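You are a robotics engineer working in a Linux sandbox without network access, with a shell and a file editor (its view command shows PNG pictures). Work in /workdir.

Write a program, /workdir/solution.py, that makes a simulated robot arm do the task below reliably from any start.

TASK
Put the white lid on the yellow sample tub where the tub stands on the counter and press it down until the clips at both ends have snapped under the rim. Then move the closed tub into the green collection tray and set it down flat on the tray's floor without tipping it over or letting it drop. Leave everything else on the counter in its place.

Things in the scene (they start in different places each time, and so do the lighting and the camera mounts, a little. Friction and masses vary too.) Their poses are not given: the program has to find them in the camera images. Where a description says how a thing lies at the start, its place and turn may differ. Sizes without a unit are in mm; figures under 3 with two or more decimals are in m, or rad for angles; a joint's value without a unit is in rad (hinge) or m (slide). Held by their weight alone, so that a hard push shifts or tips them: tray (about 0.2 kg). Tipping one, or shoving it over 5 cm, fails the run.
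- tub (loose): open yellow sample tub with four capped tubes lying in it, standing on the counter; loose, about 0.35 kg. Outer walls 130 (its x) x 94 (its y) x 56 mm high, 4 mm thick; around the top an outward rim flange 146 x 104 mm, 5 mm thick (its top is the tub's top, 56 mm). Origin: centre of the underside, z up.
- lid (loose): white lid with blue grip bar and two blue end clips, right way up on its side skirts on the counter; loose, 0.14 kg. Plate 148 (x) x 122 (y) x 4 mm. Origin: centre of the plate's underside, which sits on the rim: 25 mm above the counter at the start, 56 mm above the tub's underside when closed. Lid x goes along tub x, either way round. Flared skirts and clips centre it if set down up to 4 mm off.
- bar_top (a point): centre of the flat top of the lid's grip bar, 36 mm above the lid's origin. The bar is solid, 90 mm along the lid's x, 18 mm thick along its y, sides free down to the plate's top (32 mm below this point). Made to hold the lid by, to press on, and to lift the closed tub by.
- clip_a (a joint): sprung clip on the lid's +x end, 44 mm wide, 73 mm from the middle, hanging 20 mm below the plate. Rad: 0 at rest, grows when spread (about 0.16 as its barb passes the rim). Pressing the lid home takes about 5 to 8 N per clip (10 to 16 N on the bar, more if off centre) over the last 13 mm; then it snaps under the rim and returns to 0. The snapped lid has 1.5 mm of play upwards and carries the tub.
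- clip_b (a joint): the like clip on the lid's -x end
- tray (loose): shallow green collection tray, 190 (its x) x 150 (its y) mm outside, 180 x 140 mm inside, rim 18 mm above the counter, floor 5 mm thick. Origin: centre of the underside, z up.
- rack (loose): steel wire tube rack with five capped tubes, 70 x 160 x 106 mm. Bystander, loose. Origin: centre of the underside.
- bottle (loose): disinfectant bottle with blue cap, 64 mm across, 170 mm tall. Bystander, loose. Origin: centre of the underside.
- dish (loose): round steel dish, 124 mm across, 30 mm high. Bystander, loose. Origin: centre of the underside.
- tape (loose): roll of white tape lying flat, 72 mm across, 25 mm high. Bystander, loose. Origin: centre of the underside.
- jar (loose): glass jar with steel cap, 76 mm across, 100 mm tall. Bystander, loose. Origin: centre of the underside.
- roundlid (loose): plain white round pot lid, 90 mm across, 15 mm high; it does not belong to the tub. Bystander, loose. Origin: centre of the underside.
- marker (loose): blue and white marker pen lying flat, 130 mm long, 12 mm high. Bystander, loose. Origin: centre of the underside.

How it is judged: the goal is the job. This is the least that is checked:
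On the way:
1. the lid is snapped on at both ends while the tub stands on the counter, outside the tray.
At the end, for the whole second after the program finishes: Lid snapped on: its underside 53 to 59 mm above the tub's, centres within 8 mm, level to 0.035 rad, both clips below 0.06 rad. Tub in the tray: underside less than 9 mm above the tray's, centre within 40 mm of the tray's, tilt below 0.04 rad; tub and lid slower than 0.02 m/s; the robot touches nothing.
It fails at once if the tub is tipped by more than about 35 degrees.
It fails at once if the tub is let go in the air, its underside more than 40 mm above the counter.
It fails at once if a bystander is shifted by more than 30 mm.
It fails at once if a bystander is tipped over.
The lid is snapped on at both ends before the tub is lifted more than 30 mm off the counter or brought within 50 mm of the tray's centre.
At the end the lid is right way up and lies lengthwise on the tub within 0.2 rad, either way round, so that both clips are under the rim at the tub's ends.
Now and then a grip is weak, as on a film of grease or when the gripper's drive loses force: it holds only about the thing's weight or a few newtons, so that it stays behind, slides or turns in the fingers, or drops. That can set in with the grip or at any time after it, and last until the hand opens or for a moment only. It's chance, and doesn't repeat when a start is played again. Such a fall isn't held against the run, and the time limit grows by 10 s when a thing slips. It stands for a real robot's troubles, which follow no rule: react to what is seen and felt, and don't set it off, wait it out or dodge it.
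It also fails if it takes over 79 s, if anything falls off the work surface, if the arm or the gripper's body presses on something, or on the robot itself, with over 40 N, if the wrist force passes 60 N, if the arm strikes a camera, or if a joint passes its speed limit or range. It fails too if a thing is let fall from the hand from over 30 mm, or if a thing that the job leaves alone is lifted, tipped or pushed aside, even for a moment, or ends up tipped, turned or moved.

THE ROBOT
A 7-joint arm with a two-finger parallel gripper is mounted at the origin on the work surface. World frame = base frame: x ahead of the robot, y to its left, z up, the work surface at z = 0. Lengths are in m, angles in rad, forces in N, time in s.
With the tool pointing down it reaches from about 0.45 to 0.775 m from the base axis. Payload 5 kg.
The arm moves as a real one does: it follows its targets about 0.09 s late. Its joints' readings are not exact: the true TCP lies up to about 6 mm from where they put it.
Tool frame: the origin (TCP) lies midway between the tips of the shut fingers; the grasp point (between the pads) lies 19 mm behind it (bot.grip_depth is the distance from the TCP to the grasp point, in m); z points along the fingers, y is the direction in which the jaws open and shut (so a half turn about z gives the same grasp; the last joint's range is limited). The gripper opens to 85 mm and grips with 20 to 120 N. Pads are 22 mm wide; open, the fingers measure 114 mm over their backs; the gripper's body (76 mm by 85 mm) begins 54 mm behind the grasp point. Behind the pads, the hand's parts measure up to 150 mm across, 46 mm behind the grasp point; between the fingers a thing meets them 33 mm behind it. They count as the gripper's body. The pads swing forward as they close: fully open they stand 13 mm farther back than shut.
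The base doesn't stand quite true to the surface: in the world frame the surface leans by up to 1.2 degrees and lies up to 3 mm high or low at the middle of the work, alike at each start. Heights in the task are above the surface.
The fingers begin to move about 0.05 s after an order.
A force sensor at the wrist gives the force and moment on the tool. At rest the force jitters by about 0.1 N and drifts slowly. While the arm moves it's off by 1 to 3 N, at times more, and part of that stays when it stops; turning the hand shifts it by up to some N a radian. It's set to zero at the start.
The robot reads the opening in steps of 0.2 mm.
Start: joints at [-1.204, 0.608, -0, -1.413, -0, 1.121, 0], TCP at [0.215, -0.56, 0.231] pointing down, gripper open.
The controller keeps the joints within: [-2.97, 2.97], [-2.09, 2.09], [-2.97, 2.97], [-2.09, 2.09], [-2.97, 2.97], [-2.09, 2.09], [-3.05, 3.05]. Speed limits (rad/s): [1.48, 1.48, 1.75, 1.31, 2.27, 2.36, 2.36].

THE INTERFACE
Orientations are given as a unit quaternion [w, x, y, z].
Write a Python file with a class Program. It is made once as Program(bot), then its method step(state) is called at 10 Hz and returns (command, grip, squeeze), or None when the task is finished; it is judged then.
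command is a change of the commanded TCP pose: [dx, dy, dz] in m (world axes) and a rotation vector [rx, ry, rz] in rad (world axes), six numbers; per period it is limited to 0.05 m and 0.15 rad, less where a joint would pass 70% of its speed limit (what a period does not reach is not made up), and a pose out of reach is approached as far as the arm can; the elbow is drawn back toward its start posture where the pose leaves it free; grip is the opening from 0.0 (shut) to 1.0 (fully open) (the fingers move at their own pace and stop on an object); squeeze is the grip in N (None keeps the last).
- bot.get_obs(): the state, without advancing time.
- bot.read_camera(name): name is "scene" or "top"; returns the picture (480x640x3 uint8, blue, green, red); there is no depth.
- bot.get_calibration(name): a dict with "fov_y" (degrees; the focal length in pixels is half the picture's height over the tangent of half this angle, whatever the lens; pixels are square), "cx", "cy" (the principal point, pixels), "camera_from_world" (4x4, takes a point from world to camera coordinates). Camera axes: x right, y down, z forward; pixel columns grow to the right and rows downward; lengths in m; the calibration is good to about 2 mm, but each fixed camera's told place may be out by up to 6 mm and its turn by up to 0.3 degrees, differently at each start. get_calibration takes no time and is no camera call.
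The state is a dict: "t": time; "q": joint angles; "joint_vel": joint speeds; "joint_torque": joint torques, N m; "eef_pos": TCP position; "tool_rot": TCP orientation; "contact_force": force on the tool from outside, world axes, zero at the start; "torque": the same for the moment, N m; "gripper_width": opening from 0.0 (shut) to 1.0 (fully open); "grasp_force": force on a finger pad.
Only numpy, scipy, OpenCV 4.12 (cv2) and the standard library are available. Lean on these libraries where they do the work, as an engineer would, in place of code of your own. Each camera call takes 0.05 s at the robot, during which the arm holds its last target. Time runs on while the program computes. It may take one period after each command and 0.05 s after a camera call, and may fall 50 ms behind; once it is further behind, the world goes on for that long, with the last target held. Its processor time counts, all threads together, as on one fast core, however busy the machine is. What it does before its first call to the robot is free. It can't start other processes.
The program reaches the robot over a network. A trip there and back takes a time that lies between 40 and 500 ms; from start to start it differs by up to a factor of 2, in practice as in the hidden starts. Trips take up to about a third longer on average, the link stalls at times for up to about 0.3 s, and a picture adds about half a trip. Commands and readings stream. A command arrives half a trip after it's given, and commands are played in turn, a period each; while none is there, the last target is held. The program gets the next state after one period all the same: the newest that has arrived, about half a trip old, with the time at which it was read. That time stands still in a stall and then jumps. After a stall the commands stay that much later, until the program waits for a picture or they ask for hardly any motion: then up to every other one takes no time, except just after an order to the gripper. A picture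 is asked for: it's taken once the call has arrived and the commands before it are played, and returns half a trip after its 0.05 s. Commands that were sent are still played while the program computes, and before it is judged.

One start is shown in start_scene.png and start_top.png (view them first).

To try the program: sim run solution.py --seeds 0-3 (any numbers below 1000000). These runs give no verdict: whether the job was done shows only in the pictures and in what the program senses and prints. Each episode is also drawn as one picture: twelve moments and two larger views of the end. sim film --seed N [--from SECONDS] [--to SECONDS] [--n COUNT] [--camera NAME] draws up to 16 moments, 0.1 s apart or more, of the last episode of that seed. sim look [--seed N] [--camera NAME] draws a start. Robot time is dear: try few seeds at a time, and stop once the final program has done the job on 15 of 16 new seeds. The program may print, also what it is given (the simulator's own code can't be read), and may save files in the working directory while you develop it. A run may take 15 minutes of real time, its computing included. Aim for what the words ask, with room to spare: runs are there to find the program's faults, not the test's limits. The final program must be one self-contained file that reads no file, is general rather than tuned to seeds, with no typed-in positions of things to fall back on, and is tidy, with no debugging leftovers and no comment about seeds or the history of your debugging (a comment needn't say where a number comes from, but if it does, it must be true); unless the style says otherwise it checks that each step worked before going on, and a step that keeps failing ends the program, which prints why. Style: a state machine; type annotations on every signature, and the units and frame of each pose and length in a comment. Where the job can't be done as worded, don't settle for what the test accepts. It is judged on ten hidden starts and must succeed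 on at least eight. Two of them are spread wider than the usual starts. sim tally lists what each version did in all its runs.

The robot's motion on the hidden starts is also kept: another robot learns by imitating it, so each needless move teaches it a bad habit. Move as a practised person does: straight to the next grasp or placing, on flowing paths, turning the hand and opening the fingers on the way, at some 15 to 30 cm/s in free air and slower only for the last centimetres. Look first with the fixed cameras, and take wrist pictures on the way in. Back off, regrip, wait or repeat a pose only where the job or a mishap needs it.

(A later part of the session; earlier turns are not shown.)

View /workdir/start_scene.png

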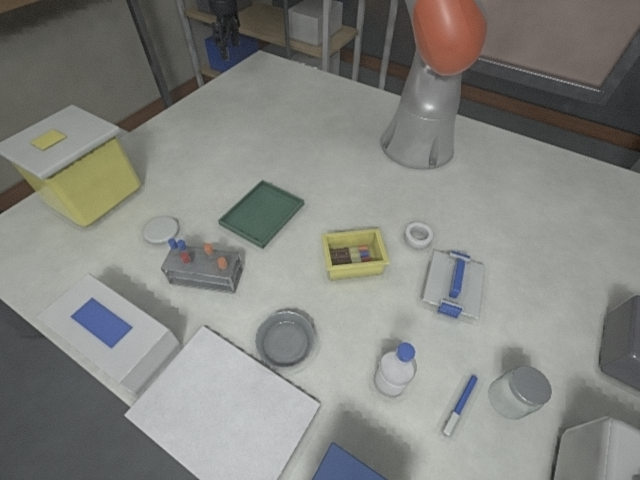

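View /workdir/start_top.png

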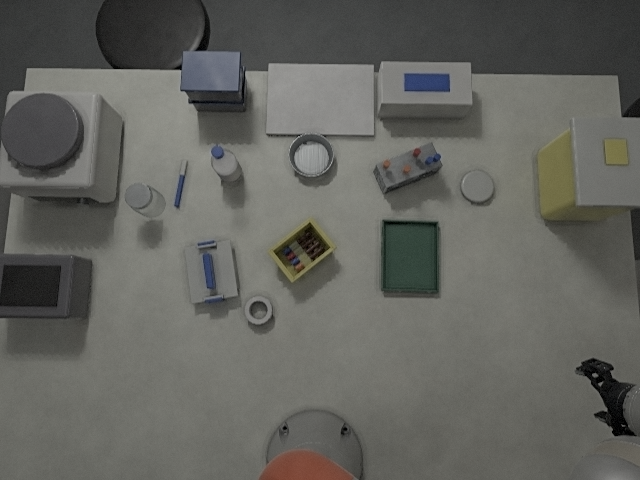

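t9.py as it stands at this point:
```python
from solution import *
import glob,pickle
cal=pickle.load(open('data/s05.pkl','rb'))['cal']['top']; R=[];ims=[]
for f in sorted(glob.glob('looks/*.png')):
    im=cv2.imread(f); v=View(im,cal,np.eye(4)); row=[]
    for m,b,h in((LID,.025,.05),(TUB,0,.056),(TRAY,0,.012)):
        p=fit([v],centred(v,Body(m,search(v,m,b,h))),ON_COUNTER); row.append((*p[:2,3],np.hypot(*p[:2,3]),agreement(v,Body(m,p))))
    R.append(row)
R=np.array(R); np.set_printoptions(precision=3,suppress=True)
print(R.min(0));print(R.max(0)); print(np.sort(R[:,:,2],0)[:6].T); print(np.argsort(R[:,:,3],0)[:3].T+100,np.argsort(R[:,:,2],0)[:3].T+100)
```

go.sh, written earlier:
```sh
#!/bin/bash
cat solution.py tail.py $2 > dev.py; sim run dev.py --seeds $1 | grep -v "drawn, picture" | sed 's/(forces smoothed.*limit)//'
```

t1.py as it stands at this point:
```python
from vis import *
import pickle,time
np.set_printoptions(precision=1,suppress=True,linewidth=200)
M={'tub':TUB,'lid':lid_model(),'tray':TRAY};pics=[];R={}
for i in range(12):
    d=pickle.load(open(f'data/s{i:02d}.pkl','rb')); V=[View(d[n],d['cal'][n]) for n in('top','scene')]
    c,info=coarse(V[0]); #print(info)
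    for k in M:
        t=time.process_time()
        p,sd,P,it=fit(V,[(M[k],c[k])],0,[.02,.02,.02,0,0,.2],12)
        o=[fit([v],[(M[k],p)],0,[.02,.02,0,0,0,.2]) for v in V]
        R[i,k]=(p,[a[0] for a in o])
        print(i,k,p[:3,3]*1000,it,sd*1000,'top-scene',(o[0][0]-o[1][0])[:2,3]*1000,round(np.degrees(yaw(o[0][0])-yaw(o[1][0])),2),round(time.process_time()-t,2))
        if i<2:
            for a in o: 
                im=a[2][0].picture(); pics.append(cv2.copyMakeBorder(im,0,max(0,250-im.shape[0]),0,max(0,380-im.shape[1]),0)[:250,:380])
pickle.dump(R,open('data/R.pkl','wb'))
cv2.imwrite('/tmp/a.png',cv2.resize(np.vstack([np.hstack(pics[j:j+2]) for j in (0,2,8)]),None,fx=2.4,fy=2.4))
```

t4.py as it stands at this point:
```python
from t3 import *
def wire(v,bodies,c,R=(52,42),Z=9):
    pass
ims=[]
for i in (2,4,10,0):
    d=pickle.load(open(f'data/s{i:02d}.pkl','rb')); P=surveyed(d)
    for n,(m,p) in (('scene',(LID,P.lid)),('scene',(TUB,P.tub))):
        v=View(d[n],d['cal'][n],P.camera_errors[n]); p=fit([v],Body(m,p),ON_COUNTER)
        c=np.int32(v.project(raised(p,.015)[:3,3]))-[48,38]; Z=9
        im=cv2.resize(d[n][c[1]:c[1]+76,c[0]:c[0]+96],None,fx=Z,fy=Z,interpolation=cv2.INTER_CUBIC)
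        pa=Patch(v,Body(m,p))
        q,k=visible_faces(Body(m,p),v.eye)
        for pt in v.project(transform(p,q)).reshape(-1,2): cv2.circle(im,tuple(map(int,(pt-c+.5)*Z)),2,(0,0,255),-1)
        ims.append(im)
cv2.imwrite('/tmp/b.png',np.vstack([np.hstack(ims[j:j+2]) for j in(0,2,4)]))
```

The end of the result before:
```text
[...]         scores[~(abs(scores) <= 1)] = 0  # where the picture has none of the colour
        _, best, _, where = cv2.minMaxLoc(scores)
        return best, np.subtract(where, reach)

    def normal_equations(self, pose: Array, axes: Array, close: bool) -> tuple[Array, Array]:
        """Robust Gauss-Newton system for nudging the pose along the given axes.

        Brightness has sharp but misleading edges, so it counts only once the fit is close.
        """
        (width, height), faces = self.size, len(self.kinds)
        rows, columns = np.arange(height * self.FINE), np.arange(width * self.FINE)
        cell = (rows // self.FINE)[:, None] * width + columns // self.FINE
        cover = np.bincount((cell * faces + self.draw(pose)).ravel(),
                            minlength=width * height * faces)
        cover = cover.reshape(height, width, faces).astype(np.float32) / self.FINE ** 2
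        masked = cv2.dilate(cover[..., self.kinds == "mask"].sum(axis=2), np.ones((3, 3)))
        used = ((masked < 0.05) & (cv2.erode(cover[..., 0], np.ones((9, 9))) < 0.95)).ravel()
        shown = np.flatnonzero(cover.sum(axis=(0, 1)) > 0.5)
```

```bash
cd /workdir; sed -i 's/\bSLID\b/SHIFTED/' solution.py; echo 'print(np.argsort(-R[:,:,2],0)[:2].T+100)' >> t9.py; OPENBLAS_NUM_THREADS=1 python3 t9.py | tail -3
```

```text
[[160 162]
 [154 176]
 [120 103]]
```

```bash
cd /workdir; sim run solution.py --seeds 112,154,160,173,200-203 | sed 's/(forces smoothed.*limit)//' | grep -v printed
```

```text
seed 112: ran (19.09 s, 0.33 s of it while the program computed)
  peaks : {'wrist_N': 30.77, 'joint_speed': 0.45}
    Done: the closed tub stands in the tray.
seed 154: ran (18.92 s, 0.45 s of it while the program computed)
  peaks : {'wrist_N': 28.46, 'joint_speed': 0.46}
    Done: the closed tub stands in the tray.
seed 160: ran (27.18 s, 0.57 s of it while the program computed)
  peaks : {'wrist_N': 28.22, 'joint_speed': 0.4}
    6.8 s, CARRY_LID: the lid slipped out of the fingers
    19.9 s, PRESS: the grip gave way
    Done: the closed tub stands in the tray.
seed 173: ran (21.12 s, 0.5 s of it while the program computed)
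  peaks : {'wrist_N': 31.85, 'joint_speed': 0.46}
    Done: the closed tub stands in the tray.
seed 200: ran (19.57 s, 0.43 s of it while the program computed)
  peaks : {'wrist_N': 34.84, 'joint_speed': 0.37}
    Done: the closed tub stands in the tray.
seed 201: ran (18.79 s, 0.41 s of it while the program computed)
  peaks : {'wrist_N': 28.42, 'joint_speed': 0.39}
    Done: the closed tub stands in the tray.
seed 202: ran (17.79 s, 0.44 s of it while the program computed)
  peaks : {'wrist_N': 28.46, 'joint_speed': 0.38}
    Done: the closed tub stands in the tray.
seed 203: ran (17.87 s, 0.42 s of it while the program computed)
  peaks : {'wrist_N': 34.3, 'joint_speed': 0.46}
    Done: the closed tub stands in the tray.
seed 112 drawn, picture: /workdir/pics/film_46_112.png
seed 154 drawn, picture: /workdir/pics/film_46_154.png
seed 160 drawn, picture: /workdir/pics/film_46_160.png
seed 173 drawn, picture: /workdir/pics/film_46_173.png
seed 200 drawn, picture: /workdir/pics/film_46_200.png
seed 201 drawn, picture: /workdir/pics/film_46_201.png
seed 202 drawn, picture: /workdir/pics/film_46_202.png
seed 203 drawn, picture: /workdir/pics/film_46_203.png
8 run
```

View /workdir/pics/film_46_160.png

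```bash
cd /workdir; sim run solution.py --seeds 204-211 | sed 's/(forces smoothed.*limit)//' | grep -v printed
```

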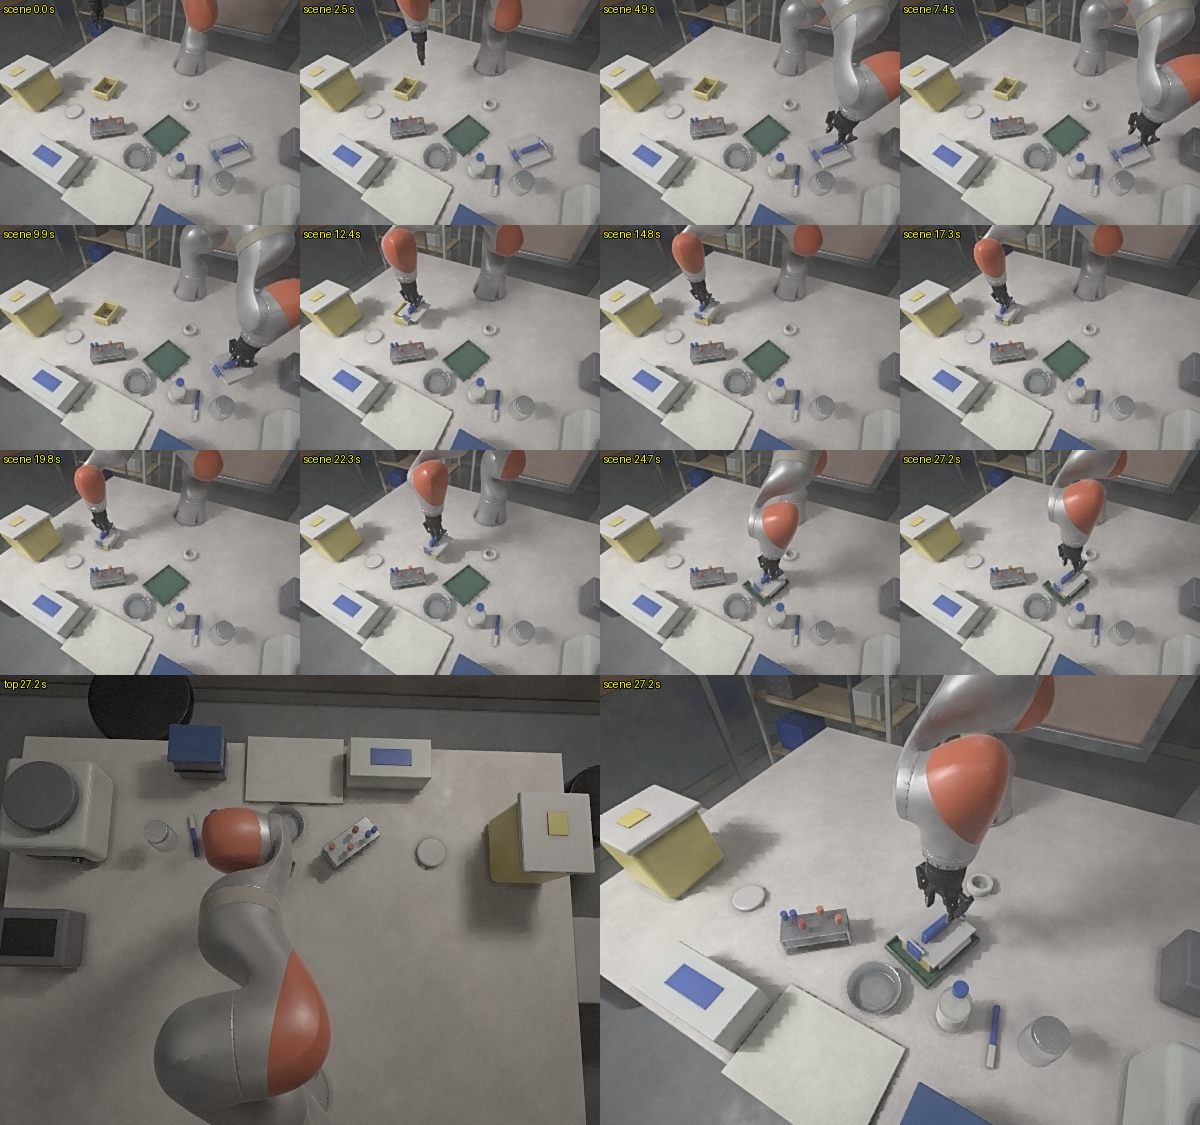

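```text
seed 204: ran (19.97 s, 0.51 s of it while the program computed)
  peaks : {'wrist_N': 34.75, 'joint_speed': 0.45}
    4.4 s, CARRY_LID: the lid slipped out of the fingers
    Done: the closed tub stands in the tray.
seed 205: ran (17.91 s, 0.54 s of it while the program computed)
  peaks : {'wrist_N': 26.48, 'joint_speed': 0.46}
    Done: the closed tub stands in the tray.
seed 206: ran (17.01 s, 0.46 s of it while the program computed)
  peaks : {'wrist_N': 28.31, 'joint_speed': 0.46}
    Done: the closed tub stands in the tray.
seed 207: ran (18.07 s, 0.41 s of it while the program computed)
  peaks : {'wrist_N': 26.84, 'joint_speed': 0.4}
    Done: the closed tub stands in the tray.
seed 208: ran (24.99 s, 0.53 s of it while the program computed)
  peaks : {'wrist_N': 30.86, 'joint_speed': 0.46}
    6.7 s, CARRY_LID: the lid slipped out of the fingers
    9.6 s, CARRY_LID: the lid slipped out of the fingers
    Done: the closed tub stands in the tray.
seed 209: ran (17.67 s, 0.53 s of it while the program computed)
  peaks : {'wrist_N': 28.83, 'joint_speed': 0.42}
    Done: the closed tub stands in the tray.
seed 210: ran (16.25 s, 0.45 s of it while the program computed)
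  peaks : {'wrist_N': 32.49, 'joint_speed': 0.44}
    Done: the closed tub stands in the tray.
seed 211: ran (19.68 s, 0.53 s of it while the program computed)
  peaks : {'wrist_N': 32.61, 'joint_speed': 0.38}
    Done: the closed tub stands in the tray.
seed 204 drawn, picture: /workdir/pics/film_54_204.png
seed 205 drawn, picture: /workdir/pics/film_54_205.png
seed 206 drawn, picture: /workdir/pics/film_54_206.png
seed 207 drawn, picture: /workdir/pics/film_54_207.png
seed 208 drawn, picture: /workdir/pics/film_54_208.png
seed 209 drawn, picture: /workdir/pics/film_54_209.png
seed 210 drawn, picture: /workdir/pics/film_54_210.png
seed 211 drawn, picture: /workdir/pics/film_54_211.png
8 run
```

```bash
cd /workdir; python3 - <<'E'
import cv2,glob,numpy as np
F=sorted(glob.glob('pics/film_46_*.png')+glob.glob('pics/film_54_*.png')); A=[];D=[]
for f in F:
    im=cv2.imread(f); e=im[675:,600:].copy(); c=e[90:400,100:560].copy(); cv2.putText(c,f[13:-4],(5,20),0,.7,(0,0,255),2); A.append(c)
    D.append(cv2.resize(np.clip(cv2.absdiff(im[:225,:300],im[450:675,900:]).astype(int)*4,0,255).astype(np.uint8)[45:200,50:280],None,fx=2,fy=2))
g=lambda A:np.vstack([np.hstack(A[j:j+4]) for j in range(0,16,4)])
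cv2.imwrite('/tmp/a.png',g(A));cv2.imwrite('/tmp/b.png',g(D))
E
sim film --seed 208 --from 5.6 --to 10.2 --n 16
```

View /tmp/a.png

View /tmp/b.png

```text
picture: /workdir/pics/part_2_208.png
```

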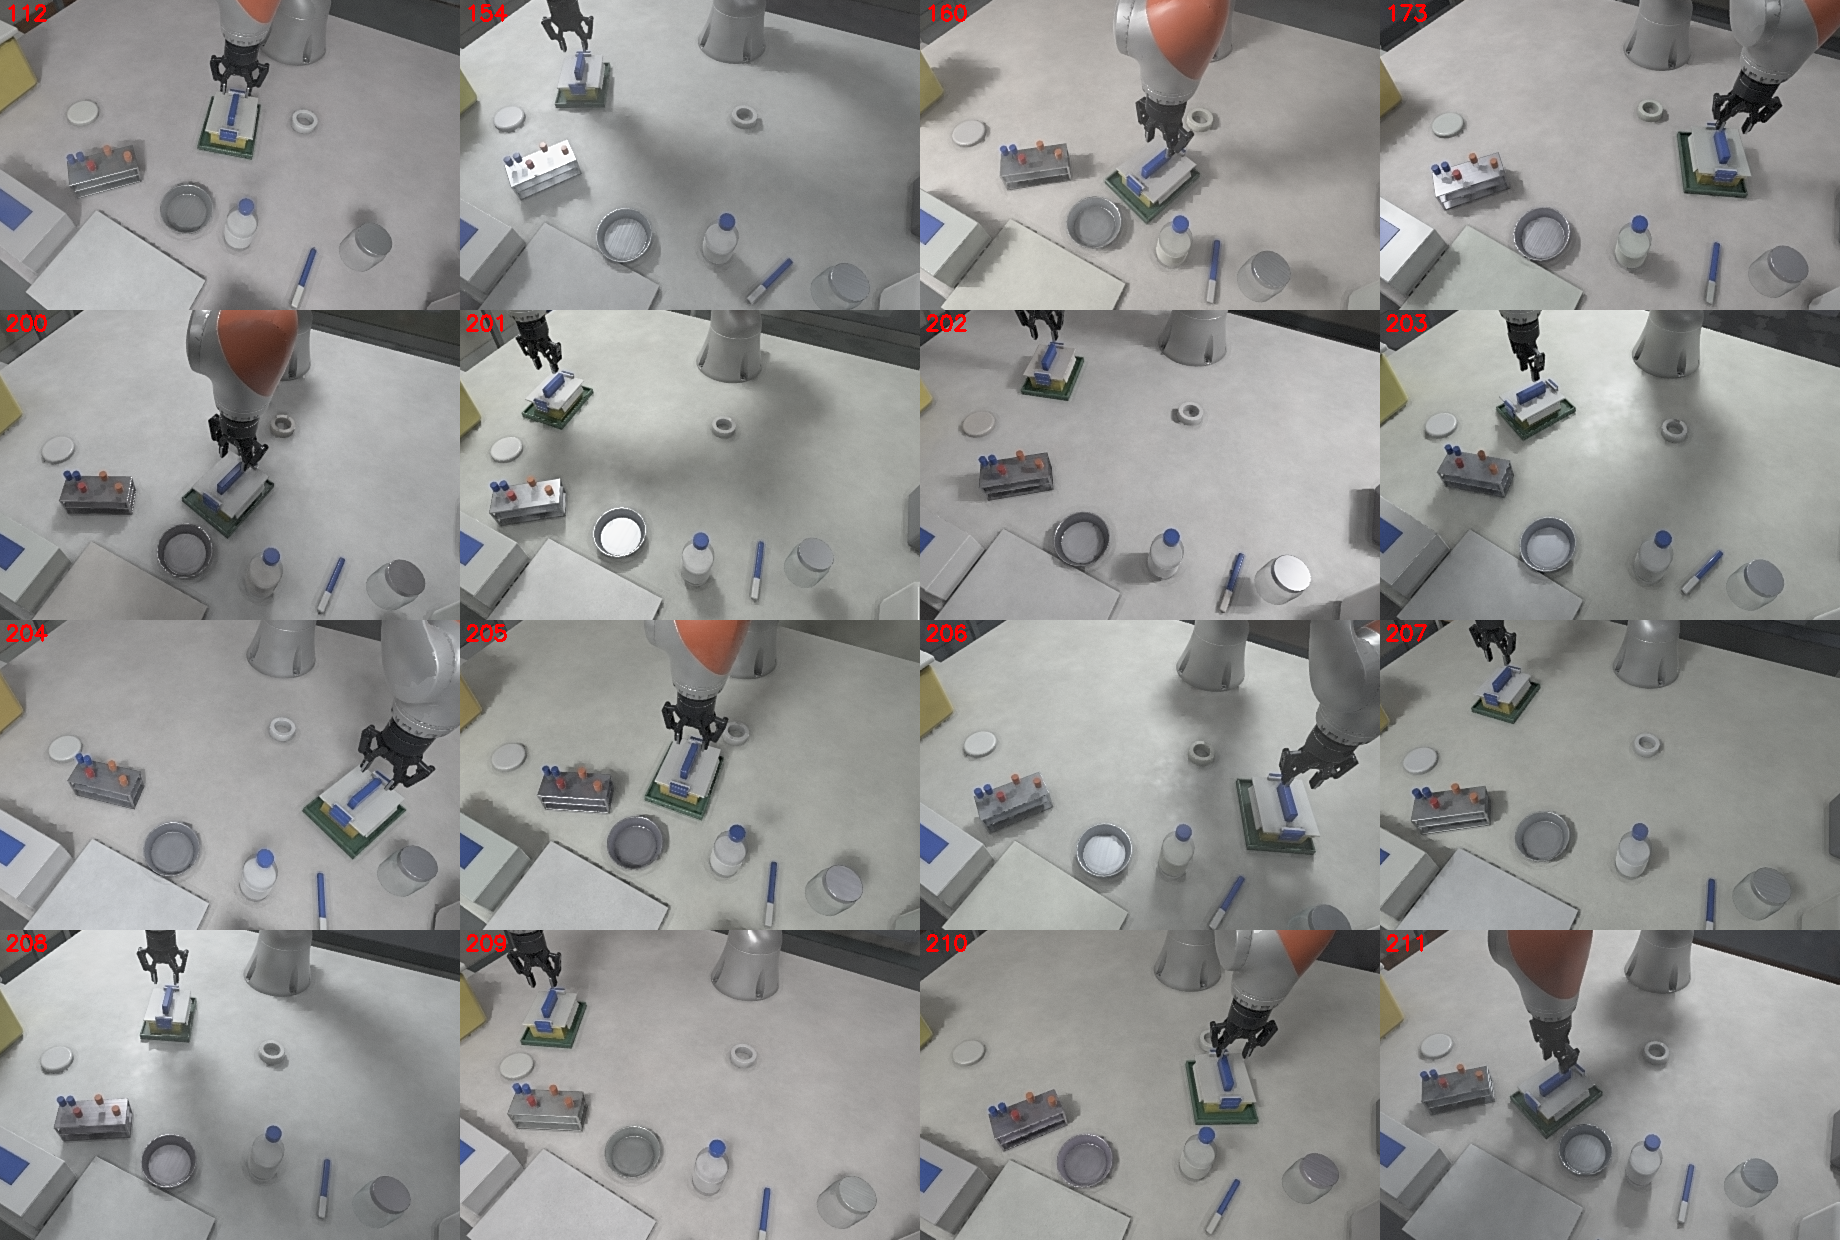

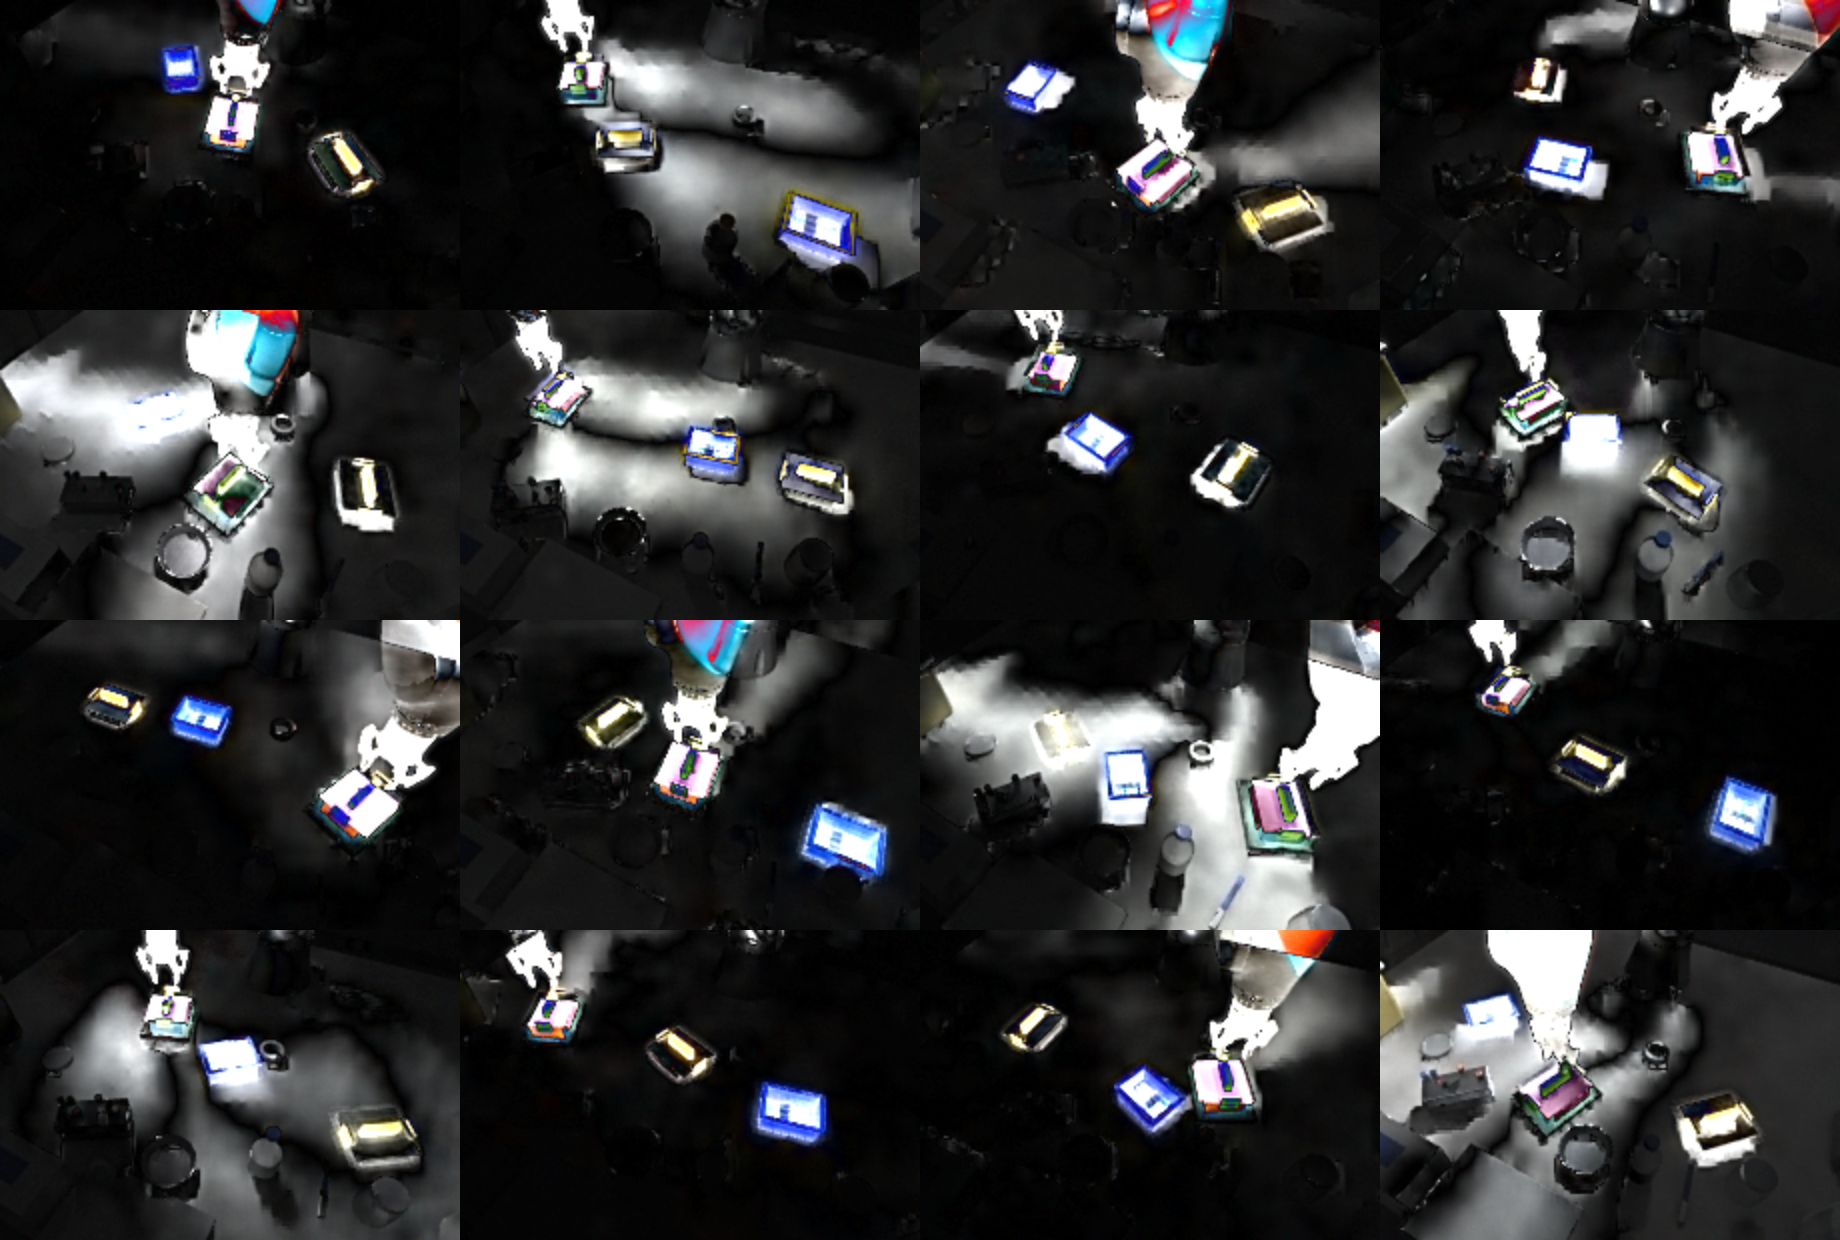

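View /workdir/pics/part_2_208.png

```bash
cd /workdir; sim tally; mkdir -p dev; mv t[0-9]*.py vis.py probe*.py v1.py dev.py tail.py inj.py go.sh lg.py rd.py rn.py st.py dist.py mont.py looks data dev/; ls; grep -n -i "seed\|debug\|open(" solution.py
```

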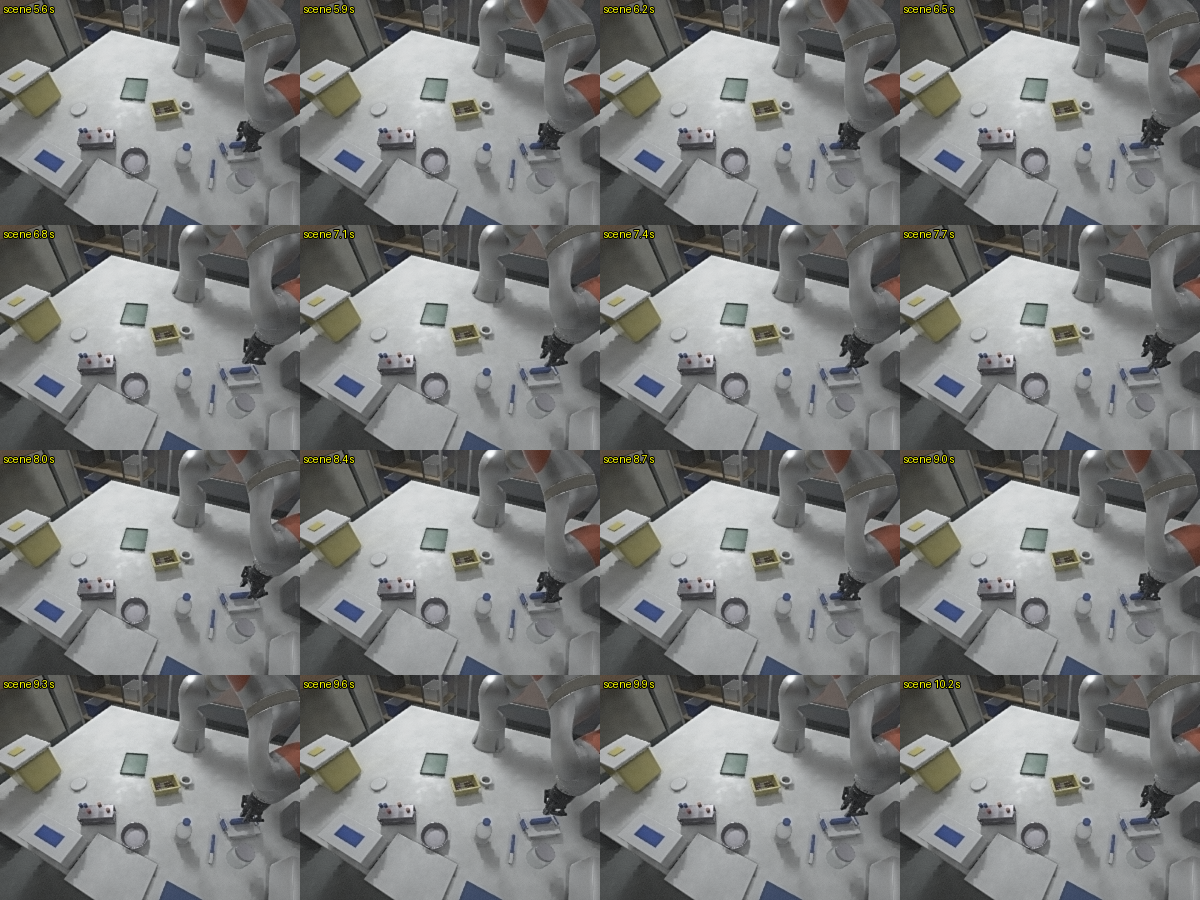

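```text
version 1, probe.py: 12 runs, on seeds 0-11; peak wrist force 0 N, highest fall 0 mm, largest shift of a thing to be left alone 0 mm
version 2, probe2.py: 2 runs, on seeds 0-1; peak wrist force 61 N, highest fall 0 mm, largest shift of a thing to be left alone 0 mm
version 3, probe2.py: 1 runs, on seeds 0; peak wrist force 49 N, highest fall 0 mm, largest shift of a thing to be left alone 0 mm
version 4, probe2.py: 2 runs, on seeds 1-2; peak wrist force 57 N, highest fall 0 mm, largest shift of a thing to be left alone 0 mm
version 5, dev.py: 14 runs, on seeds 0-13; peak wrist force 34 N, highest fall 1 mm, largest shift of a thing to be left alone 0 mm
version 6, dev.py: 3 runs, on seeds 0,2-3; peak wrist force 34 N, highest fall 34 mm, largest shift of a thing to be left alone 0 mm
version 7, dev.py: 4 runs, on seeds 0,3,6-7; peak wrist force 32 N, highest fall 1 mm, largest shift of a thing to be left alone 0 mm
version 8, solution.py as it stands: 16 runs, on seeds 112,154,160,173,200-211; peak wrist force 35 N, highest fall 1 mm, largest shift of a thing to be left alone 0 mm
dev
pics
solution.py
start_scene.png
start_top.png
```

```bash
cd /workdir; sim run solution.py --seeds 208; sim tally | tail -1
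```

```text
seed 208: ran (19.31 s, 0.43 s of it while the program computed)
  peaks (forces smoothed over 0.04 s; joint_speed as a share of its limit): {'wrist_N': 30.65, 'joint_speed': 0.45}
  printed:
    Done: the closed tub stands in the tray.
seed 208 drawn, picture: /workdir/pics/film_55_208.png
1 run
version 8, solution.py as it stands: 17 runs, on seeds 112,154,160,173,200-211; peak wrist force 35 N, highest fall 1 mm, largest shift of a thing to be left alone 0 mm
```

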